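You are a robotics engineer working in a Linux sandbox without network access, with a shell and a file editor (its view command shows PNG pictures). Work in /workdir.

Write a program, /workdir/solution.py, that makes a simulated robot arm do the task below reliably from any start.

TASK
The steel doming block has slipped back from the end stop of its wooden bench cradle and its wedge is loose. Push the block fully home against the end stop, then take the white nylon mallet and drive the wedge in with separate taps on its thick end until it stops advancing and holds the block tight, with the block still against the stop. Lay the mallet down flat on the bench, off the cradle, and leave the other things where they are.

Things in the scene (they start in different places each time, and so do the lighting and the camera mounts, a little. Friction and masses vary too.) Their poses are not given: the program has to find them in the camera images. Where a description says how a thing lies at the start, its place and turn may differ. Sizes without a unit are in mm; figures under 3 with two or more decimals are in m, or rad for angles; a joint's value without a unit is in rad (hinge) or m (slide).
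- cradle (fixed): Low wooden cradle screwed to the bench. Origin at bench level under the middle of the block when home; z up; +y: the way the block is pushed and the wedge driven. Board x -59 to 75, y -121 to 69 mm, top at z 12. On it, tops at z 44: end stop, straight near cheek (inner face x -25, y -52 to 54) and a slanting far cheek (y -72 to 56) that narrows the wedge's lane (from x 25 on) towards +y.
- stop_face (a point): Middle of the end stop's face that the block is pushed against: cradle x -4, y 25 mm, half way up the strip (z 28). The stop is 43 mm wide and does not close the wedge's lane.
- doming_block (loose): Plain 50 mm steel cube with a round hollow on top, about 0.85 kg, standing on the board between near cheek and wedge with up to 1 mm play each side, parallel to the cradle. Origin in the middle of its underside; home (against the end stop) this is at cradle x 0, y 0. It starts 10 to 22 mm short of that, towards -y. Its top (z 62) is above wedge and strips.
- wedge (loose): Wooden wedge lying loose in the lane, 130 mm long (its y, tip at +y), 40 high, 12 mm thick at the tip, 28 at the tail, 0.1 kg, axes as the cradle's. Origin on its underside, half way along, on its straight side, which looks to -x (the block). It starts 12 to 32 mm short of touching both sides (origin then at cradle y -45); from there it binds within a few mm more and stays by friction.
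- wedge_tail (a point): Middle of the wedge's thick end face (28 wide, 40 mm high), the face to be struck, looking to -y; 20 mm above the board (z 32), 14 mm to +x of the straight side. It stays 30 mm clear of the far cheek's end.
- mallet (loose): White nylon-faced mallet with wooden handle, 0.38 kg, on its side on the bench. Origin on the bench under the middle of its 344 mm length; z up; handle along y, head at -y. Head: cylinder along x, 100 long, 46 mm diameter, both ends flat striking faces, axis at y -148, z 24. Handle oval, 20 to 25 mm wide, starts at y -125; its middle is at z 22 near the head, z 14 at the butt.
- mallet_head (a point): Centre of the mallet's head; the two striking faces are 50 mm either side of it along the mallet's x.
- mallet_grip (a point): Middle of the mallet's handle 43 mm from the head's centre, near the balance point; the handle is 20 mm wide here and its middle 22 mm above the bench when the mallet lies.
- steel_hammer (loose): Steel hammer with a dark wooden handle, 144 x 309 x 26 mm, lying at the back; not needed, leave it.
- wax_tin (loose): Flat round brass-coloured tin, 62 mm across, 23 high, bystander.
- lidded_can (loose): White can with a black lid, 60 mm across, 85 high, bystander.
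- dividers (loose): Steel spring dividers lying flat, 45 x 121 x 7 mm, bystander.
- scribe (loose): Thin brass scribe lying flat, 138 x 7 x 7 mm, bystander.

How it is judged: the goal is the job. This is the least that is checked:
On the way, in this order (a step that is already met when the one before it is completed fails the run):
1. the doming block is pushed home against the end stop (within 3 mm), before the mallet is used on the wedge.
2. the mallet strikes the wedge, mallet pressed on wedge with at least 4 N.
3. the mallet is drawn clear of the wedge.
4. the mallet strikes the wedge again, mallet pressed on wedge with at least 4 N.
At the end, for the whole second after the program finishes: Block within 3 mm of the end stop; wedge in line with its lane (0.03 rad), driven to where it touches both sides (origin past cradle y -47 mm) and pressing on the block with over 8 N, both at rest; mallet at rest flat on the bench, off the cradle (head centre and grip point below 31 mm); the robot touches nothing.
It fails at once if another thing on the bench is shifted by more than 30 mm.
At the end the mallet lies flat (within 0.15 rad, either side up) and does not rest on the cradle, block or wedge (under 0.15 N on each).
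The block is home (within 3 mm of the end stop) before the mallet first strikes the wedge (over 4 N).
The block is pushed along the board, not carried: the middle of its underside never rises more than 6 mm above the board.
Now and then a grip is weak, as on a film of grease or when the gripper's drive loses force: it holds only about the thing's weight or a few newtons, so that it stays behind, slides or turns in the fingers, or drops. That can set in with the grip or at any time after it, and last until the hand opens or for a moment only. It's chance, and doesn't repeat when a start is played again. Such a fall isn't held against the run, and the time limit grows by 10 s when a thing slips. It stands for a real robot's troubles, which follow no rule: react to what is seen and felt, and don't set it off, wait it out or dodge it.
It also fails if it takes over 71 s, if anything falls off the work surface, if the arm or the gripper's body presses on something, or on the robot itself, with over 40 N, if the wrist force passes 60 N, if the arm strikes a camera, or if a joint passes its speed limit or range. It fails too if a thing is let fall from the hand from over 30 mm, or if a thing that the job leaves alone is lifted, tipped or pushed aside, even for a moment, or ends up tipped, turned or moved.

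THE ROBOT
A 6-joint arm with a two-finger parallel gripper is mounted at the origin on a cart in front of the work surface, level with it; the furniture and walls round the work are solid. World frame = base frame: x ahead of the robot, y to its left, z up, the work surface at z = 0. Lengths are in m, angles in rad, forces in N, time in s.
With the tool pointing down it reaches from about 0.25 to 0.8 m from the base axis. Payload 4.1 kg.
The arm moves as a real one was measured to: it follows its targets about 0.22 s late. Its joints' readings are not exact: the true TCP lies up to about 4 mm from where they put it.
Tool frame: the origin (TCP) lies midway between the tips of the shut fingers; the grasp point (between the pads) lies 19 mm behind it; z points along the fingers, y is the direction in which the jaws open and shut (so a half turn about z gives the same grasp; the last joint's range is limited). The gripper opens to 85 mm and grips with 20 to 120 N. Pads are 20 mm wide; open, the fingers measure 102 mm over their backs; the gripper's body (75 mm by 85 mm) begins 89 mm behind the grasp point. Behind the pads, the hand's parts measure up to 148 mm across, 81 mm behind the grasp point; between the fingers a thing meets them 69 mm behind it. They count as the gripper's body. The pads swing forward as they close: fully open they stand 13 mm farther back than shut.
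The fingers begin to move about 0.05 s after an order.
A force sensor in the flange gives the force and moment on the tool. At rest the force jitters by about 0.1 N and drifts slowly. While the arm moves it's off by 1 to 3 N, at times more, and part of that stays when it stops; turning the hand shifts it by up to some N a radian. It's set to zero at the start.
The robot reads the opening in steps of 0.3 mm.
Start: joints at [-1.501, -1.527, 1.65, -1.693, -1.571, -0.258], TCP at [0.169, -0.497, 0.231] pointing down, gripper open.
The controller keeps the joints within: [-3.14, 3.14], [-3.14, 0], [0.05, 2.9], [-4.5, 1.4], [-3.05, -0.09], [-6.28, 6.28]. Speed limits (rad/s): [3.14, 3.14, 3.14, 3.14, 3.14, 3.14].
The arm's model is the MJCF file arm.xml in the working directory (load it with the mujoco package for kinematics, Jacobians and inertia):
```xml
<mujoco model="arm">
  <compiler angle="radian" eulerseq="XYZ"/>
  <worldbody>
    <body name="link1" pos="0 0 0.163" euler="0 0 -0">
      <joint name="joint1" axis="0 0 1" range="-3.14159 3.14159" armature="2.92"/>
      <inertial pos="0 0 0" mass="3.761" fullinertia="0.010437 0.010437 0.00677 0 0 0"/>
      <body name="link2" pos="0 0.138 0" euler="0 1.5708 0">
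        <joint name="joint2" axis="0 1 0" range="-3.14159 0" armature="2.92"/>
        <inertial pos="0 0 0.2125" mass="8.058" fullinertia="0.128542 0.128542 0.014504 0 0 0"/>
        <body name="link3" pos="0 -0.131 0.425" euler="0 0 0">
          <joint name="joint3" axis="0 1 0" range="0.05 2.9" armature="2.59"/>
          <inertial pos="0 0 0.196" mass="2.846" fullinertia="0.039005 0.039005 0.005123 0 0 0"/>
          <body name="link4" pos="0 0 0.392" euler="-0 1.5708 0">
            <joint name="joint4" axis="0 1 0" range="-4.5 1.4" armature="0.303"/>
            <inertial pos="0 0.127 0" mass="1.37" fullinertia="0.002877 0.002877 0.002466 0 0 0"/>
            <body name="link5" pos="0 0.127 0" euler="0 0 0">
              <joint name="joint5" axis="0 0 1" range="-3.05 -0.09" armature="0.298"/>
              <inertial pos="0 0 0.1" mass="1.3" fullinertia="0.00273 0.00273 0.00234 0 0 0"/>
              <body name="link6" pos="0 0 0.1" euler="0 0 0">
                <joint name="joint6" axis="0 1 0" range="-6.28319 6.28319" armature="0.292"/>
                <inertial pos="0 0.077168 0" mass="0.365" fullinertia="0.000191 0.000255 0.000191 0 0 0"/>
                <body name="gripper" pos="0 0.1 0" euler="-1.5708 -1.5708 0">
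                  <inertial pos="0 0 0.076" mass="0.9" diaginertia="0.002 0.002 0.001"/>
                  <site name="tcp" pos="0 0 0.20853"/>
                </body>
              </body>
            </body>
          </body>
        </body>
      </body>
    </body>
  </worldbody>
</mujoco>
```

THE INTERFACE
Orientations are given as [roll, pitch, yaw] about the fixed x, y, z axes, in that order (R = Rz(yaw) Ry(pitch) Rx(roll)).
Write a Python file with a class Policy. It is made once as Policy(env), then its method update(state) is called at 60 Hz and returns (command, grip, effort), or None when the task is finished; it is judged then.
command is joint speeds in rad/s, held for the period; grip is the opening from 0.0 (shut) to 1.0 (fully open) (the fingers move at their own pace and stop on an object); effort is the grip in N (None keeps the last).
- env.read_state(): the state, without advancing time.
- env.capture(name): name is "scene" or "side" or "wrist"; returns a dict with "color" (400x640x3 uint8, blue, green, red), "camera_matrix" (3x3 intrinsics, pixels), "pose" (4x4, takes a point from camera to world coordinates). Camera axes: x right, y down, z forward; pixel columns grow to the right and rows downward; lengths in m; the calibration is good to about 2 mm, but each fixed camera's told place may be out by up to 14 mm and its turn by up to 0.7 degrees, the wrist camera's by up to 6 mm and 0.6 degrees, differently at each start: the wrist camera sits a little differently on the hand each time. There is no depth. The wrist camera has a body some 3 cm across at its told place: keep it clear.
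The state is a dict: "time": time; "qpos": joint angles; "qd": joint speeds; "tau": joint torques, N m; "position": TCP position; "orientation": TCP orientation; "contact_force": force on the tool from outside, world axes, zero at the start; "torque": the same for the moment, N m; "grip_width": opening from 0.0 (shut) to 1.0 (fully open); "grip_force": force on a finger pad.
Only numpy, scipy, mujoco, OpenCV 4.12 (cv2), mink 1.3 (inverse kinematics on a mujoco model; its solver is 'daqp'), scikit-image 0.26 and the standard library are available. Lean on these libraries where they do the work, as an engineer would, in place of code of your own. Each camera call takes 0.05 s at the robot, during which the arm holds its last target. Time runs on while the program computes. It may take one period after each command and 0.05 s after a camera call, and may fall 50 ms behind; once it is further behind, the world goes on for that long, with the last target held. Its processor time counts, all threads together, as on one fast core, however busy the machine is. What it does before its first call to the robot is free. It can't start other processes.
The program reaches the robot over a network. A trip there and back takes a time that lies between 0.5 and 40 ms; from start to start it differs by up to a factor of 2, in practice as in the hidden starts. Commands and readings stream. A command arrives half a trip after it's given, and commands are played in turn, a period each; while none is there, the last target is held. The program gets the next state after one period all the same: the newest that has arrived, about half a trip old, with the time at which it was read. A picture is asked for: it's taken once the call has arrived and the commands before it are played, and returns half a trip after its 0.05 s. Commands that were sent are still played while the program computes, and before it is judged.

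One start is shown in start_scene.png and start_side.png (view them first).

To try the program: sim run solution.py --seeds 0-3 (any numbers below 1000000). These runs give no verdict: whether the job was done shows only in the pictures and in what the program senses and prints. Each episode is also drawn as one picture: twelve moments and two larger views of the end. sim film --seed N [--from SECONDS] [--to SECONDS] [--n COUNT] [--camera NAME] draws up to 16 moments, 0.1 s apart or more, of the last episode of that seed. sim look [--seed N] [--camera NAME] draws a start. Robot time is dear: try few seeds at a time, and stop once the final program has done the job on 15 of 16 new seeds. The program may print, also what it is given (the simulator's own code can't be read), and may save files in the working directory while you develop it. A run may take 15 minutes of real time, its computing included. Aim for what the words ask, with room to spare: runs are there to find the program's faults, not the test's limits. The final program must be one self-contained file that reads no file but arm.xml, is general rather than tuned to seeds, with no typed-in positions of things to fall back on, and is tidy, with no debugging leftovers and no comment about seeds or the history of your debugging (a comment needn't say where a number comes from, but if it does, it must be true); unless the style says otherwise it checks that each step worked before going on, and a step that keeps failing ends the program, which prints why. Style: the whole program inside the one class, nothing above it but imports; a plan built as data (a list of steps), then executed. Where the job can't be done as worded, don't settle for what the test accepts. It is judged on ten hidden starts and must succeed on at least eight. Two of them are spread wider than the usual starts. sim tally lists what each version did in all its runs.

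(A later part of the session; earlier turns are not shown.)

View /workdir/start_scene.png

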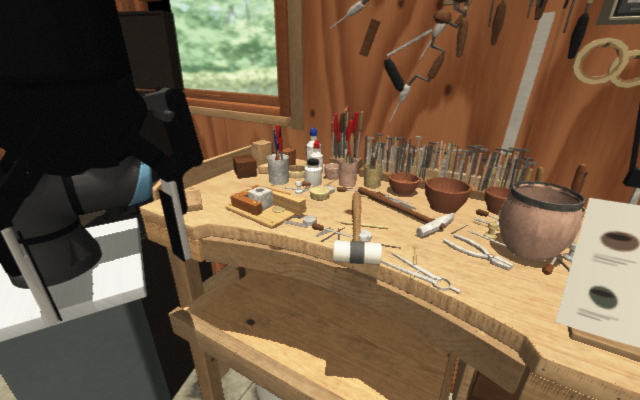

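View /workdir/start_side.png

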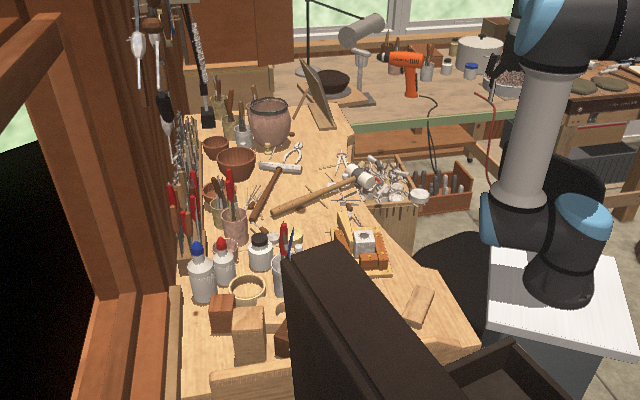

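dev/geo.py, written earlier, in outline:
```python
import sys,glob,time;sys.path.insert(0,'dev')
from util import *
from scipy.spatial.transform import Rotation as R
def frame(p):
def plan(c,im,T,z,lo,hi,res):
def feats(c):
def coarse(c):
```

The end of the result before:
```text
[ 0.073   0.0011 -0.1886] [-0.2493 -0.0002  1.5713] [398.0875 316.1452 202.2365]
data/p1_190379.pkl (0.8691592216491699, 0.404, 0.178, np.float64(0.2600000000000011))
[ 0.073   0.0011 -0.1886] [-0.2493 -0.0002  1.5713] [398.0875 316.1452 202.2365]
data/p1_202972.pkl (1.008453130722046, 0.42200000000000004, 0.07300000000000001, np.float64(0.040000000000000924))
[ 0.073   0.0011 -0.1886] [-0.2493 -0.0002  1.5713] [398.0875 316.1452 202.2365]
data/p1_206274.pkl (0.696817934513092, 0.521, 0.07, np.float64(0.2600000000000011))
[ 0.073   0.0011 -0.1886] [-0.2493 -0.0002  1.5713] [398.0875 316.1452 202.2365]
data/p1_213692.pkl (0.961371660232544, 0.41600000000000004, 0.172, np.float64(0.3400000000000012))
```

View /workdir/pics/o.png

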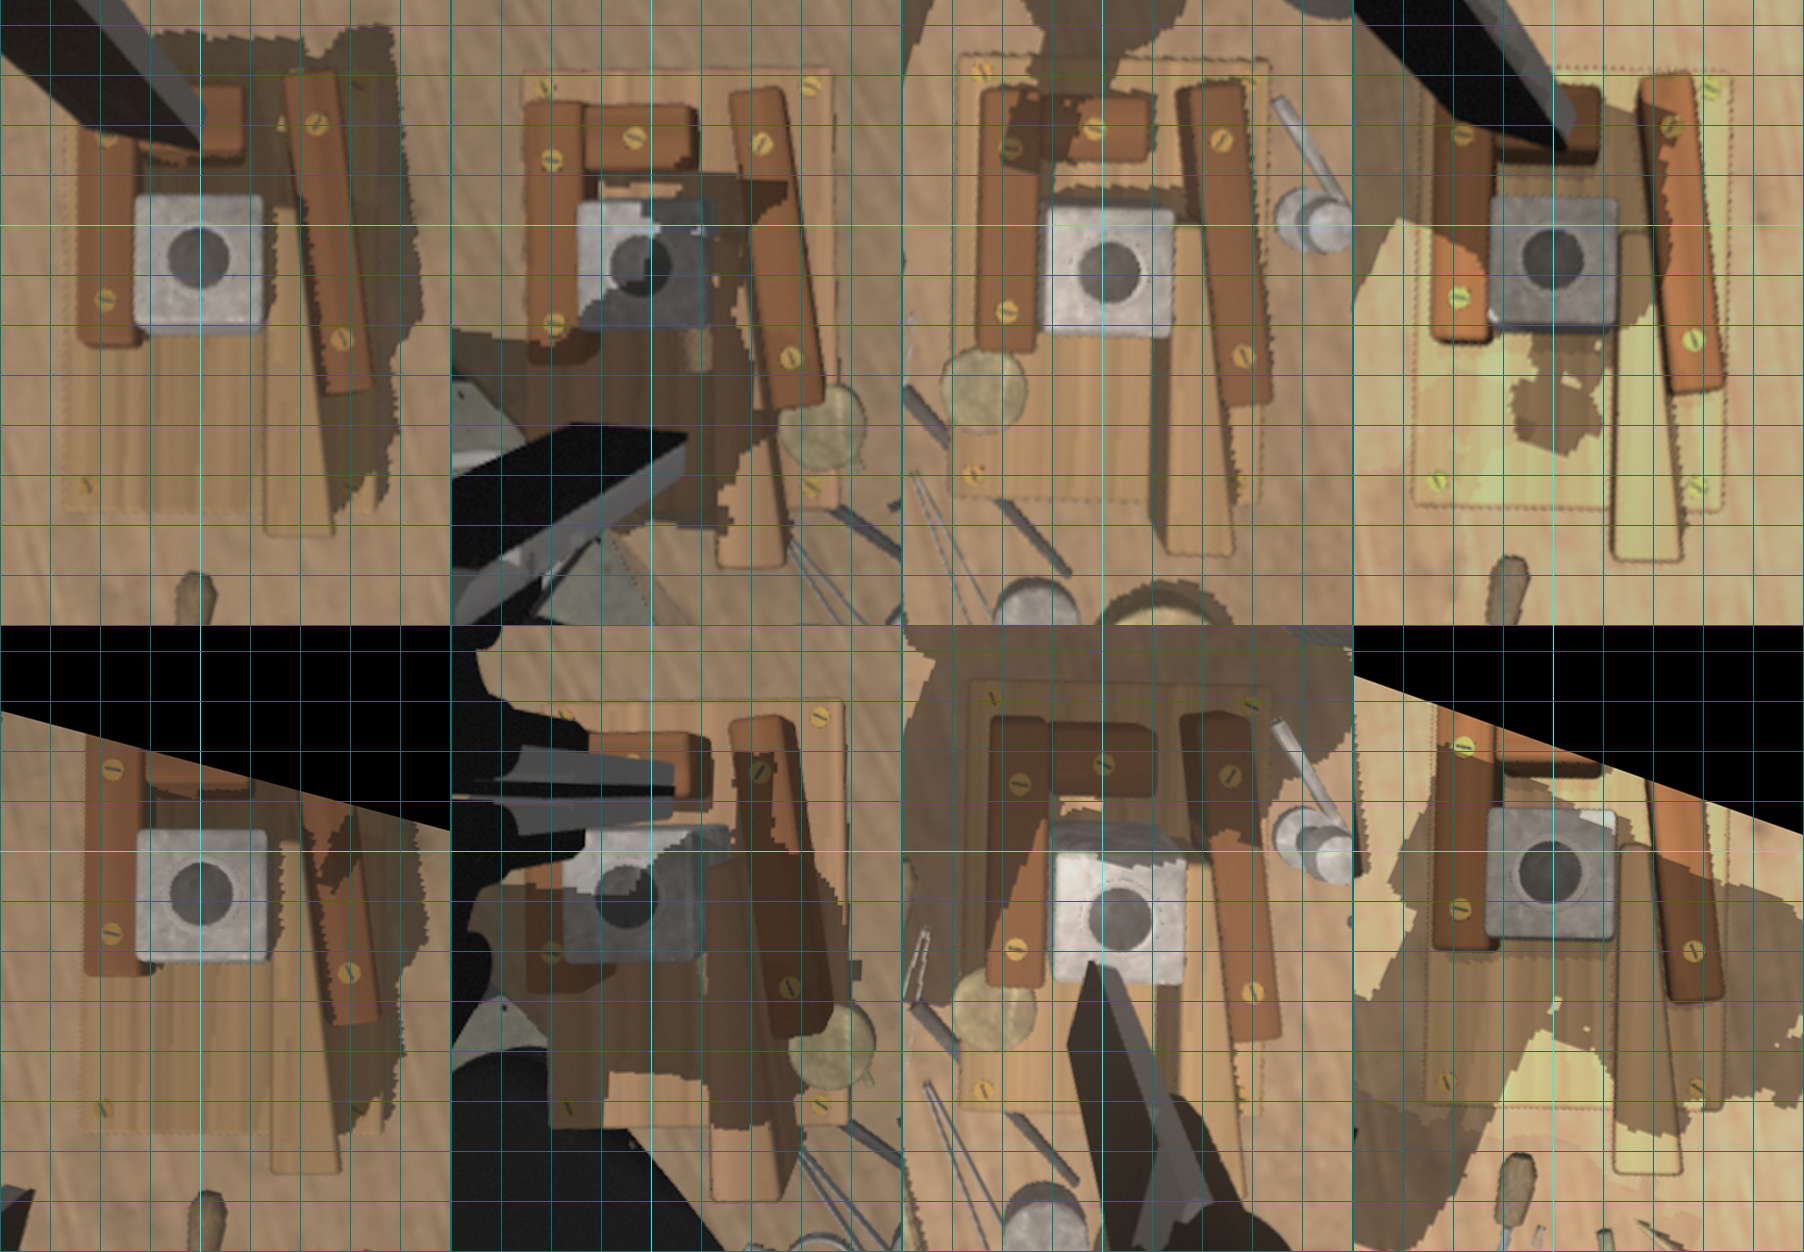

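```bash
cd /workdir; cat > dev/geo2.py <<'E'
from geo import *
from scipy.optimize import least_squares
S=np.array([(-37,-32,44),(-37,33,44),(-4,40,44),(57,-50,44),(46,37,44),(-50,-112,12),(66,-112,12),(-50,60,12),(66,60,12)])/1e3
def screws(c,T,S,reach):
    a,b=feats(c);y=b-.5*a;out=[];res=.0004
    r=np.hypot(*np.mgrid[-20:21,-20:21])*res
    t=np.clip((.0045-r)/.001+.5,0,1).astype(np.float32)
    for i,s in enumerate(S):
        w=reach+.008
        p=plan(c,y,T,s[2],s[:2]-w,s[:2]+w,res)
        p=cv2.morphologyEx(p,cv2.MORPH_CLOSE,cv2.getStructuringElement(cv2.MORPH_ELLIPSE,(7,7)))
        _,m,_,l=cv2.minMaxLoc(cv2.matchTemplate(p,t,cv2.TM_CCOEFF_NORMED))
        P=np.r_[s[:2]-reach+np.array(l)*res,s[2]]
        if m>.7: out.append((i,proj(c,T[:3,:3]@P+T[:3,3]),m))
    return out
V=[]
for f in sorted(glob.glob('data/p1_*')):
    sh,log=pickle.load(open(f,'rb'));b=coarse(sh[4]);p=np.array([b[1],b[2],0,0,0,b[3]])
    for c in sh[3:7]:
        o=screws(c,frame(p),S,.012);print([(i,round(m,2)) for i,_,m in o])
        if len(o)>=5:V.append((c,p,o))
def res(x):
    s=S+x[:27].reshape(9,3);r=[x[:27]/.01,x[2:27:3]/.0003,x[15:27].reshape(4,3).mean(0)/1e-5]
    for k,(c,p,o) in enumerate(V):
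        d=x[27+6*k:33+6*k];T=frame(p+d)
        r+=[d/[.01,.01,.004,.008,.008,.05]]+[(proj(c,T[:3,:3]@s[i]+T[:3,3])-u)/.3 for i,u,_ in o]
    return np.concatenate(r)
r=least_squares(res,np.zeros(27+6*len(V)),loss='soft_l1',x_scale=1e-3)
print((S+r.x[:27].reshape(9,3))*1e3,r.x[27:].reshape(-1,6),np.std(r.fun))
ims=[]
for z in (.012,.044):
  acc=0;n=0
  for k,(c,p,o) in enumerate(V):
    T=frame(p+r.x[27+6*k:33+6*k]);a,b=feats(c)
    im=plan(c,np.dstack([b*300,(a+b)*200,a*400]),T,z,(-.08,-.16),(.1,.09),.0002);m=plan(c,(c['color'][...,2]>60).astype(np.float32),T,z,(-.08,-.16),(.1,.09),.0002)[...,None]>.9
    acc=acc+im*m;n=n+m
  im=np.clip((acc/np.maximum(n,1)-70)*2,0,255).astype(np.uint8)
  for q in ([[(-59,-121),(75,-121),(75,69),(-59,69)]] if z<.02 else polys):
    cv2.polylines(im,[np.int32((np.array(q)+[80,160])*5)],True,(255,0,255))
  ims.append(im[::-1])
cv2.imwrite('pics/o.png',np.hstack(ims))
sh,log=pickle.load(open('data/p1_202972.pkl','rb'))
ims=[]
for c in (sh[3],sh[7],sh[8]):
    T=frame([.648,-.037,0,0,0,np.pi-.04]);im=plan(c,c['color'],T,.023,(-.07,-.04),(.07,.34),.0003)
    for v in range(-60,341,20):
        cv2.line(im,(int((v+70)/.3),0),(int((v+70)/.3),1999),(255,255,0) if v==0 else (120,120,0));cv2.line(im,(0,int((v+40)/.3)),(999,int((v+40)/.3)),(255,255,0) if v==0 else (120,120,0))
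    ims.append(im[::-1])
cv2.imwrite('pics/o2.png',np.hstack(ims))
E
python dev/geo2.py
```

View /workdir/pics/o.png

View /workdir/pics/o2.png

```text
[(0, 0.94), (3, 0.94), (5, 0.95), (6, 0.92)]
[(0, 0.95), (3, 0.95), (4, 0.95), (5, 0.96), (6, 0.92), (8, 0.91)]
[(0, 0.98), (1, 0.98), (3, 0.98), (4, 1.0), (5, 0.97), (6, 0.93)]
[(2, 0.95), (3, 0.96), (4, 0.95), (6, 0.97), (8, 0.96)]
[(0, 0.94), (1, 0.96), (2, 0.95), (3, 0.95), (4, 0.96), (6, 0.96), (7, 0.96), (8, 0.96)]
[(0, 0.88), (3, 0.98), (4, 0.97), (5, 0.98), (6, 0.97), (8, 0.98)]
[(0, 0.73), (1, 0.96), (2, 0.98), (4, 0.98), (7, 0.98), (8, 0.98)]
[(0, 0.95), (1, 0.94), (2, 0.94), (3, 0.94), (4, 0.95), (5, 0.96), (6, 0.86), (7, 0.75), (8, 0.93)]
[(0, 0.95), (1, 0.94), (2, 0.95), (3, 0.95), (4, 0.95), (5, 0.97), (6, 0.86), (7, 0.95), (8, 0.95)]
[(0, 0.97), (1, 0.97), (2, 0.98), (3, 0.98), (4, 0.98), (5, 0.97), (6, 0.75), (7, 0.97), (8, 0.96)]
[(0, 0.96), (3, 0.96), (5, 0.96), (6, 0.93)]
[(0, 0.96), (1, 0.76), (3, 0.96), (4, 0.95), (5, 0.97), (6, 0.93), (8, 0.93)]
[(0, 0.98), (1, 0.98), (3, 0.99), (4, 1.0), (5, 0.72), (6, 0.93), (7, 0.95)]
[[ -37.4805  -35.8706   44.0501]
 [ -37.2063   29.8511   44.2583]
 [  -3.945    37.9163   44.0068]
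 [  56.9087  -51.6171   43.9704]
 [  46.4375   34.2884   43.9658]
 [ -48.991  -111.3598   11.936 ]
 [  63.2656 -112.0197   12.2706]
 [ -48.1395   60.163    11.7216]
 [  65.8649   59.2166   12.0711]] [[-0.0015  0.0055  0.0022 -0.0001  0.001   0.0003]
 [ 0.0015  0.0028  0.     -0.0182  0.      0.0019]
 [-0.0036 -0.0017  0.0007 -0.002   0.0026  0.019 ]
 [-0.0016 -0.0025  0.      0.0048  0.0003  0.019 ]
 [-0.0018 -0.0035  0.002   0.0023 -0.004   0.0203]
 [ 0.004  -0.0074  0.0006  0.0068  0.0034  0.0141]
 [-0.      0.0011  0.0006 -0.008  -0.0027 -0.0158]
 [ 0.0003  0.0009  0.0017  0.0036 -0.0075 -0.0164]
 [ 0.004  -0.0019  0.0022 -0.001   0.0014 -0.0165]
 [-0.0017  0.0063 -0.0024 -0.0011 -0.0023 -0.0163]
 [-0.0045  0.0089 -0.0102 -0.0726 -0.0093  0.0021]] 6.264421092994987
```

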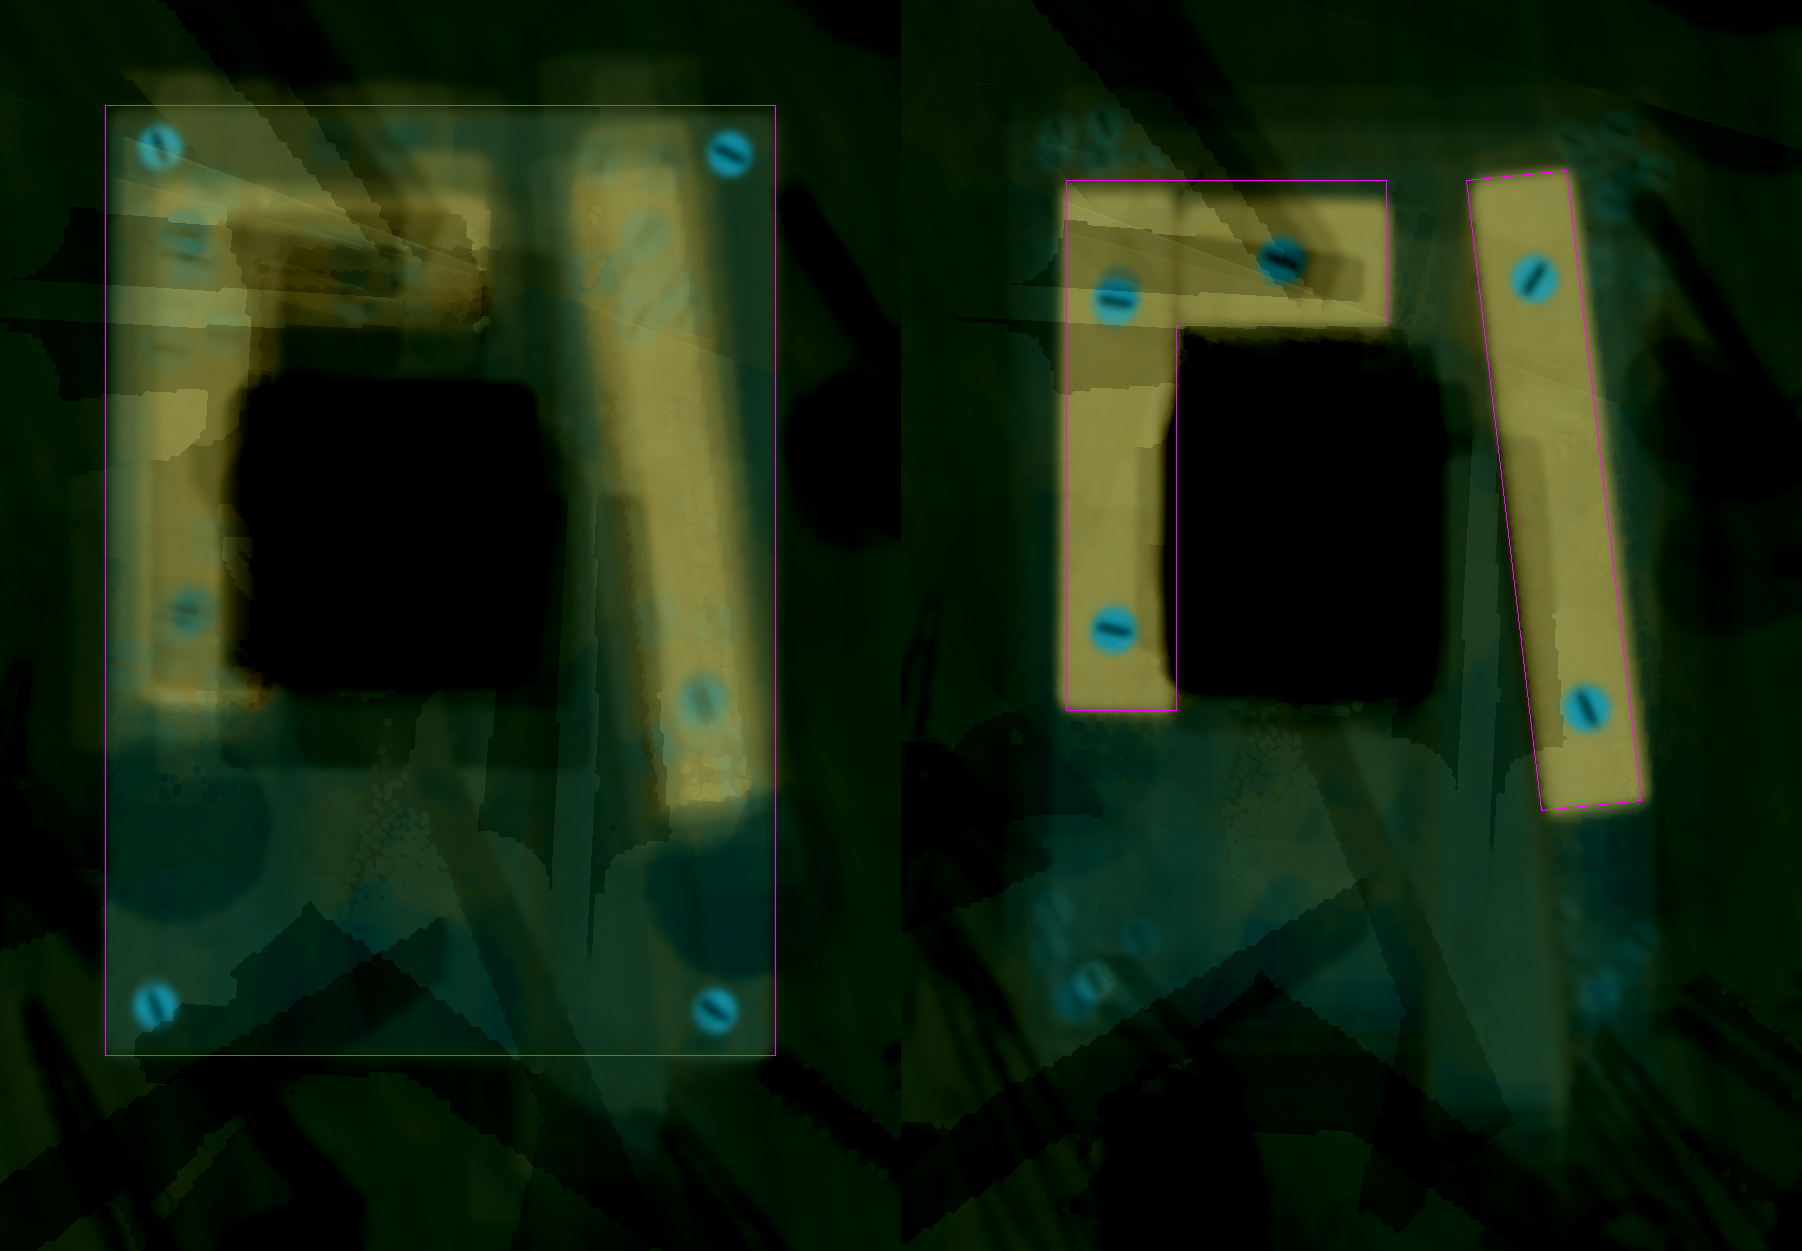

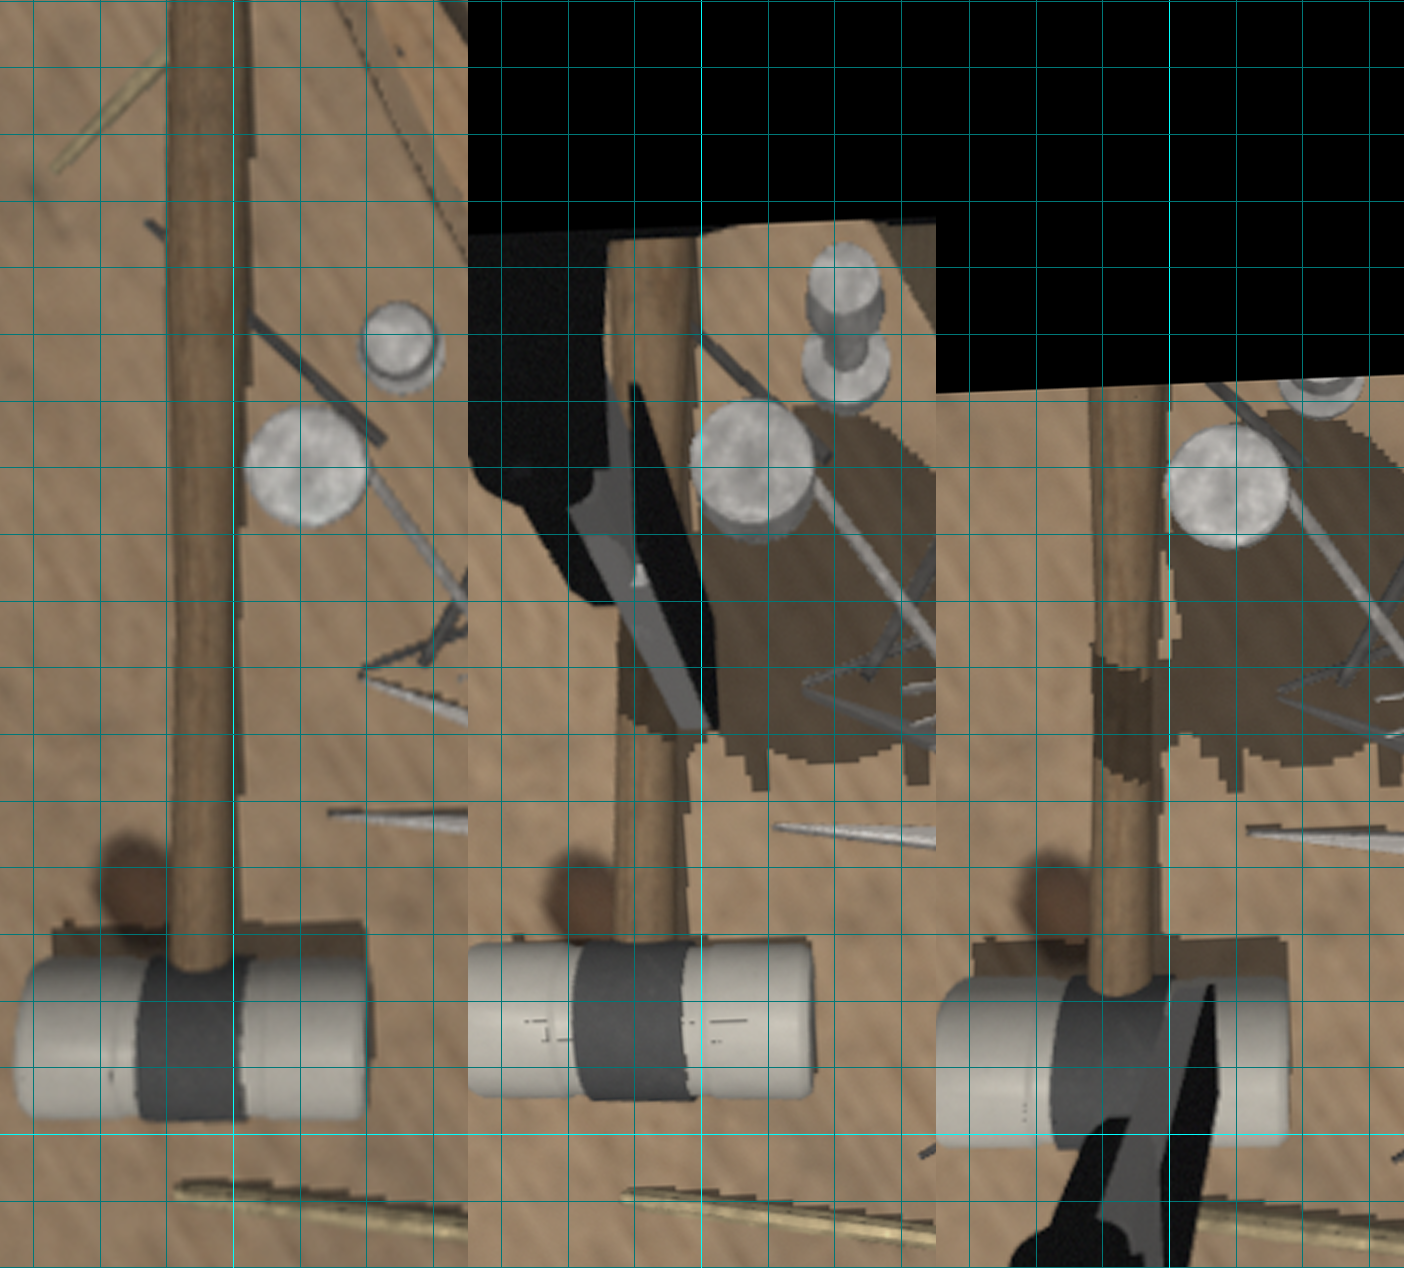

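```bash
cd /workdir; sed -i 's/if m>.7:/if m>.9:/; s/x\[15:27\].reshape(4,3).mean(0)\/1e-5\]/x[15:27].reshape(4,3).mean(0)\/1e-5,[(x[15]+x[18]-x[21]-x[24])\/1e-5]]/' dev/geo2.py; python dev/geo2.py | tail -22; python -c "
import sys,glob;sys.path.insert(0,'dev')
from geo import *
for f,pts in zip(sorted(glob.glob('data/p1_*')),[[(192,85),(195,112),(330,104),(330,60)],[(187,103),(187,132),(330,141),(330,80)],[(437,115),(450,140),(390,185),(270,110)],[(212,140),(212,167),(330,168),(330,60)]]):
  sh,log=pickle.load(open(f,'rb'));a,b=feats(sh[3])
  for u,v in pts+[(520,230)]: print(sh[3]['color'][v,u],a[v-2:v+3,u-2:u+3].mean().round(2),b[v-2:v+3,u-2:u+3].mean().round(2),end=' | ')
  print()
"
```

View /workdir/pics/o.png

```text
[(0, 0.96), (3, 0.96), (5, 0.96), (6, 0.93)]
[(0, 0.96), (3, 0.96), (4, 0.95), (5, 0.97), (6, 0.93), (8, 0.93)]
[(0, 0.98), (1, 0.98), (3, 0.99), (4, 1.0), (6, 0.93), (7, 0.95)]
[[ -37.2952  -36.364    44.0767]
 [ -37.7653   29.5165   44.1645]
 [  -4.6754   37.8526   43.9948]
 [  57.2387  -51.091    44.0486]
 [  45.6964   34.6682   43.9838]
 [ -47.9367 -112.0337   12.0116]
 [  63.9367 -111.4438   12.1326]
 [ -48.8382   59.7208   11.7026]
 [  64.8382   59.7569   12.152 ]] [[-0.0012  0.0056  0.0024 -0.0002  0.0001 -0.0107]
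 [ 0.0017  0.0029 -0.0001 -0.0184 -0.0007 -0.0086]
 [-0.0032 -0.0016  0.0006 -0.0018  0.0012  0.0087]
 [-0.0013 -0.0024  0.0004  0.0053  0.0005  0.0091]
 [-0.0014 -0.0033  0.0019  0.0006 -0.0058  0.0084]
 [ 0.0045 -0.0073  0.0021  0.0021  0.005   0.0073]
 [ 0.0003  0.0018 -0.0002 -0.0058 -0.0082 -0.0307]
 [ 0.0003  0.001   0.0018  0.0058 -0.0045 -0.0282]
 [ 0.004  -0.0017  0.0025  0.0023  0.0055 -0.0285]
 [-0.0014  0.0065 -0.002  -0.0016 -0.0025 -0.0278]
 [-0.0044  0.0092 -0.01   -0.0693 -0.0087 -0.0094]] 6.454860479392262
[176 191 198] 0.04 0.08 | [87 90 93] 0.03 0.04 | [ 80 104 126] 0.19 0.26 | [107 135 161] 0.17 0.23 | [ 94 105 109] 0.04 0.11 | 
[153 162 166] 0.02 0.06 | [69 69 69] 0.0 0.0 | [ 70  93 113] 0.19 0.26 | [ 93 117 140] 0.17 0.22 | [74 82 86] 0.07 0.13 | 
[175 190 202] 0.06 0.08 | [84 89 95] 0.06 0.05 | [ 88 116 143] 0.21 0.26 | [107 136 165] 0.19 0.23 | [101 114 120] 0.05 0.12 | 
[215 207 202] -0.02 -0.03 | [101 106 109] 0.03 0.04 | [ 99 137 174] 0.23 0.3 | [130 171 199] 0.13 0.26 | [118 123 122] -0.01 0.04 |
```

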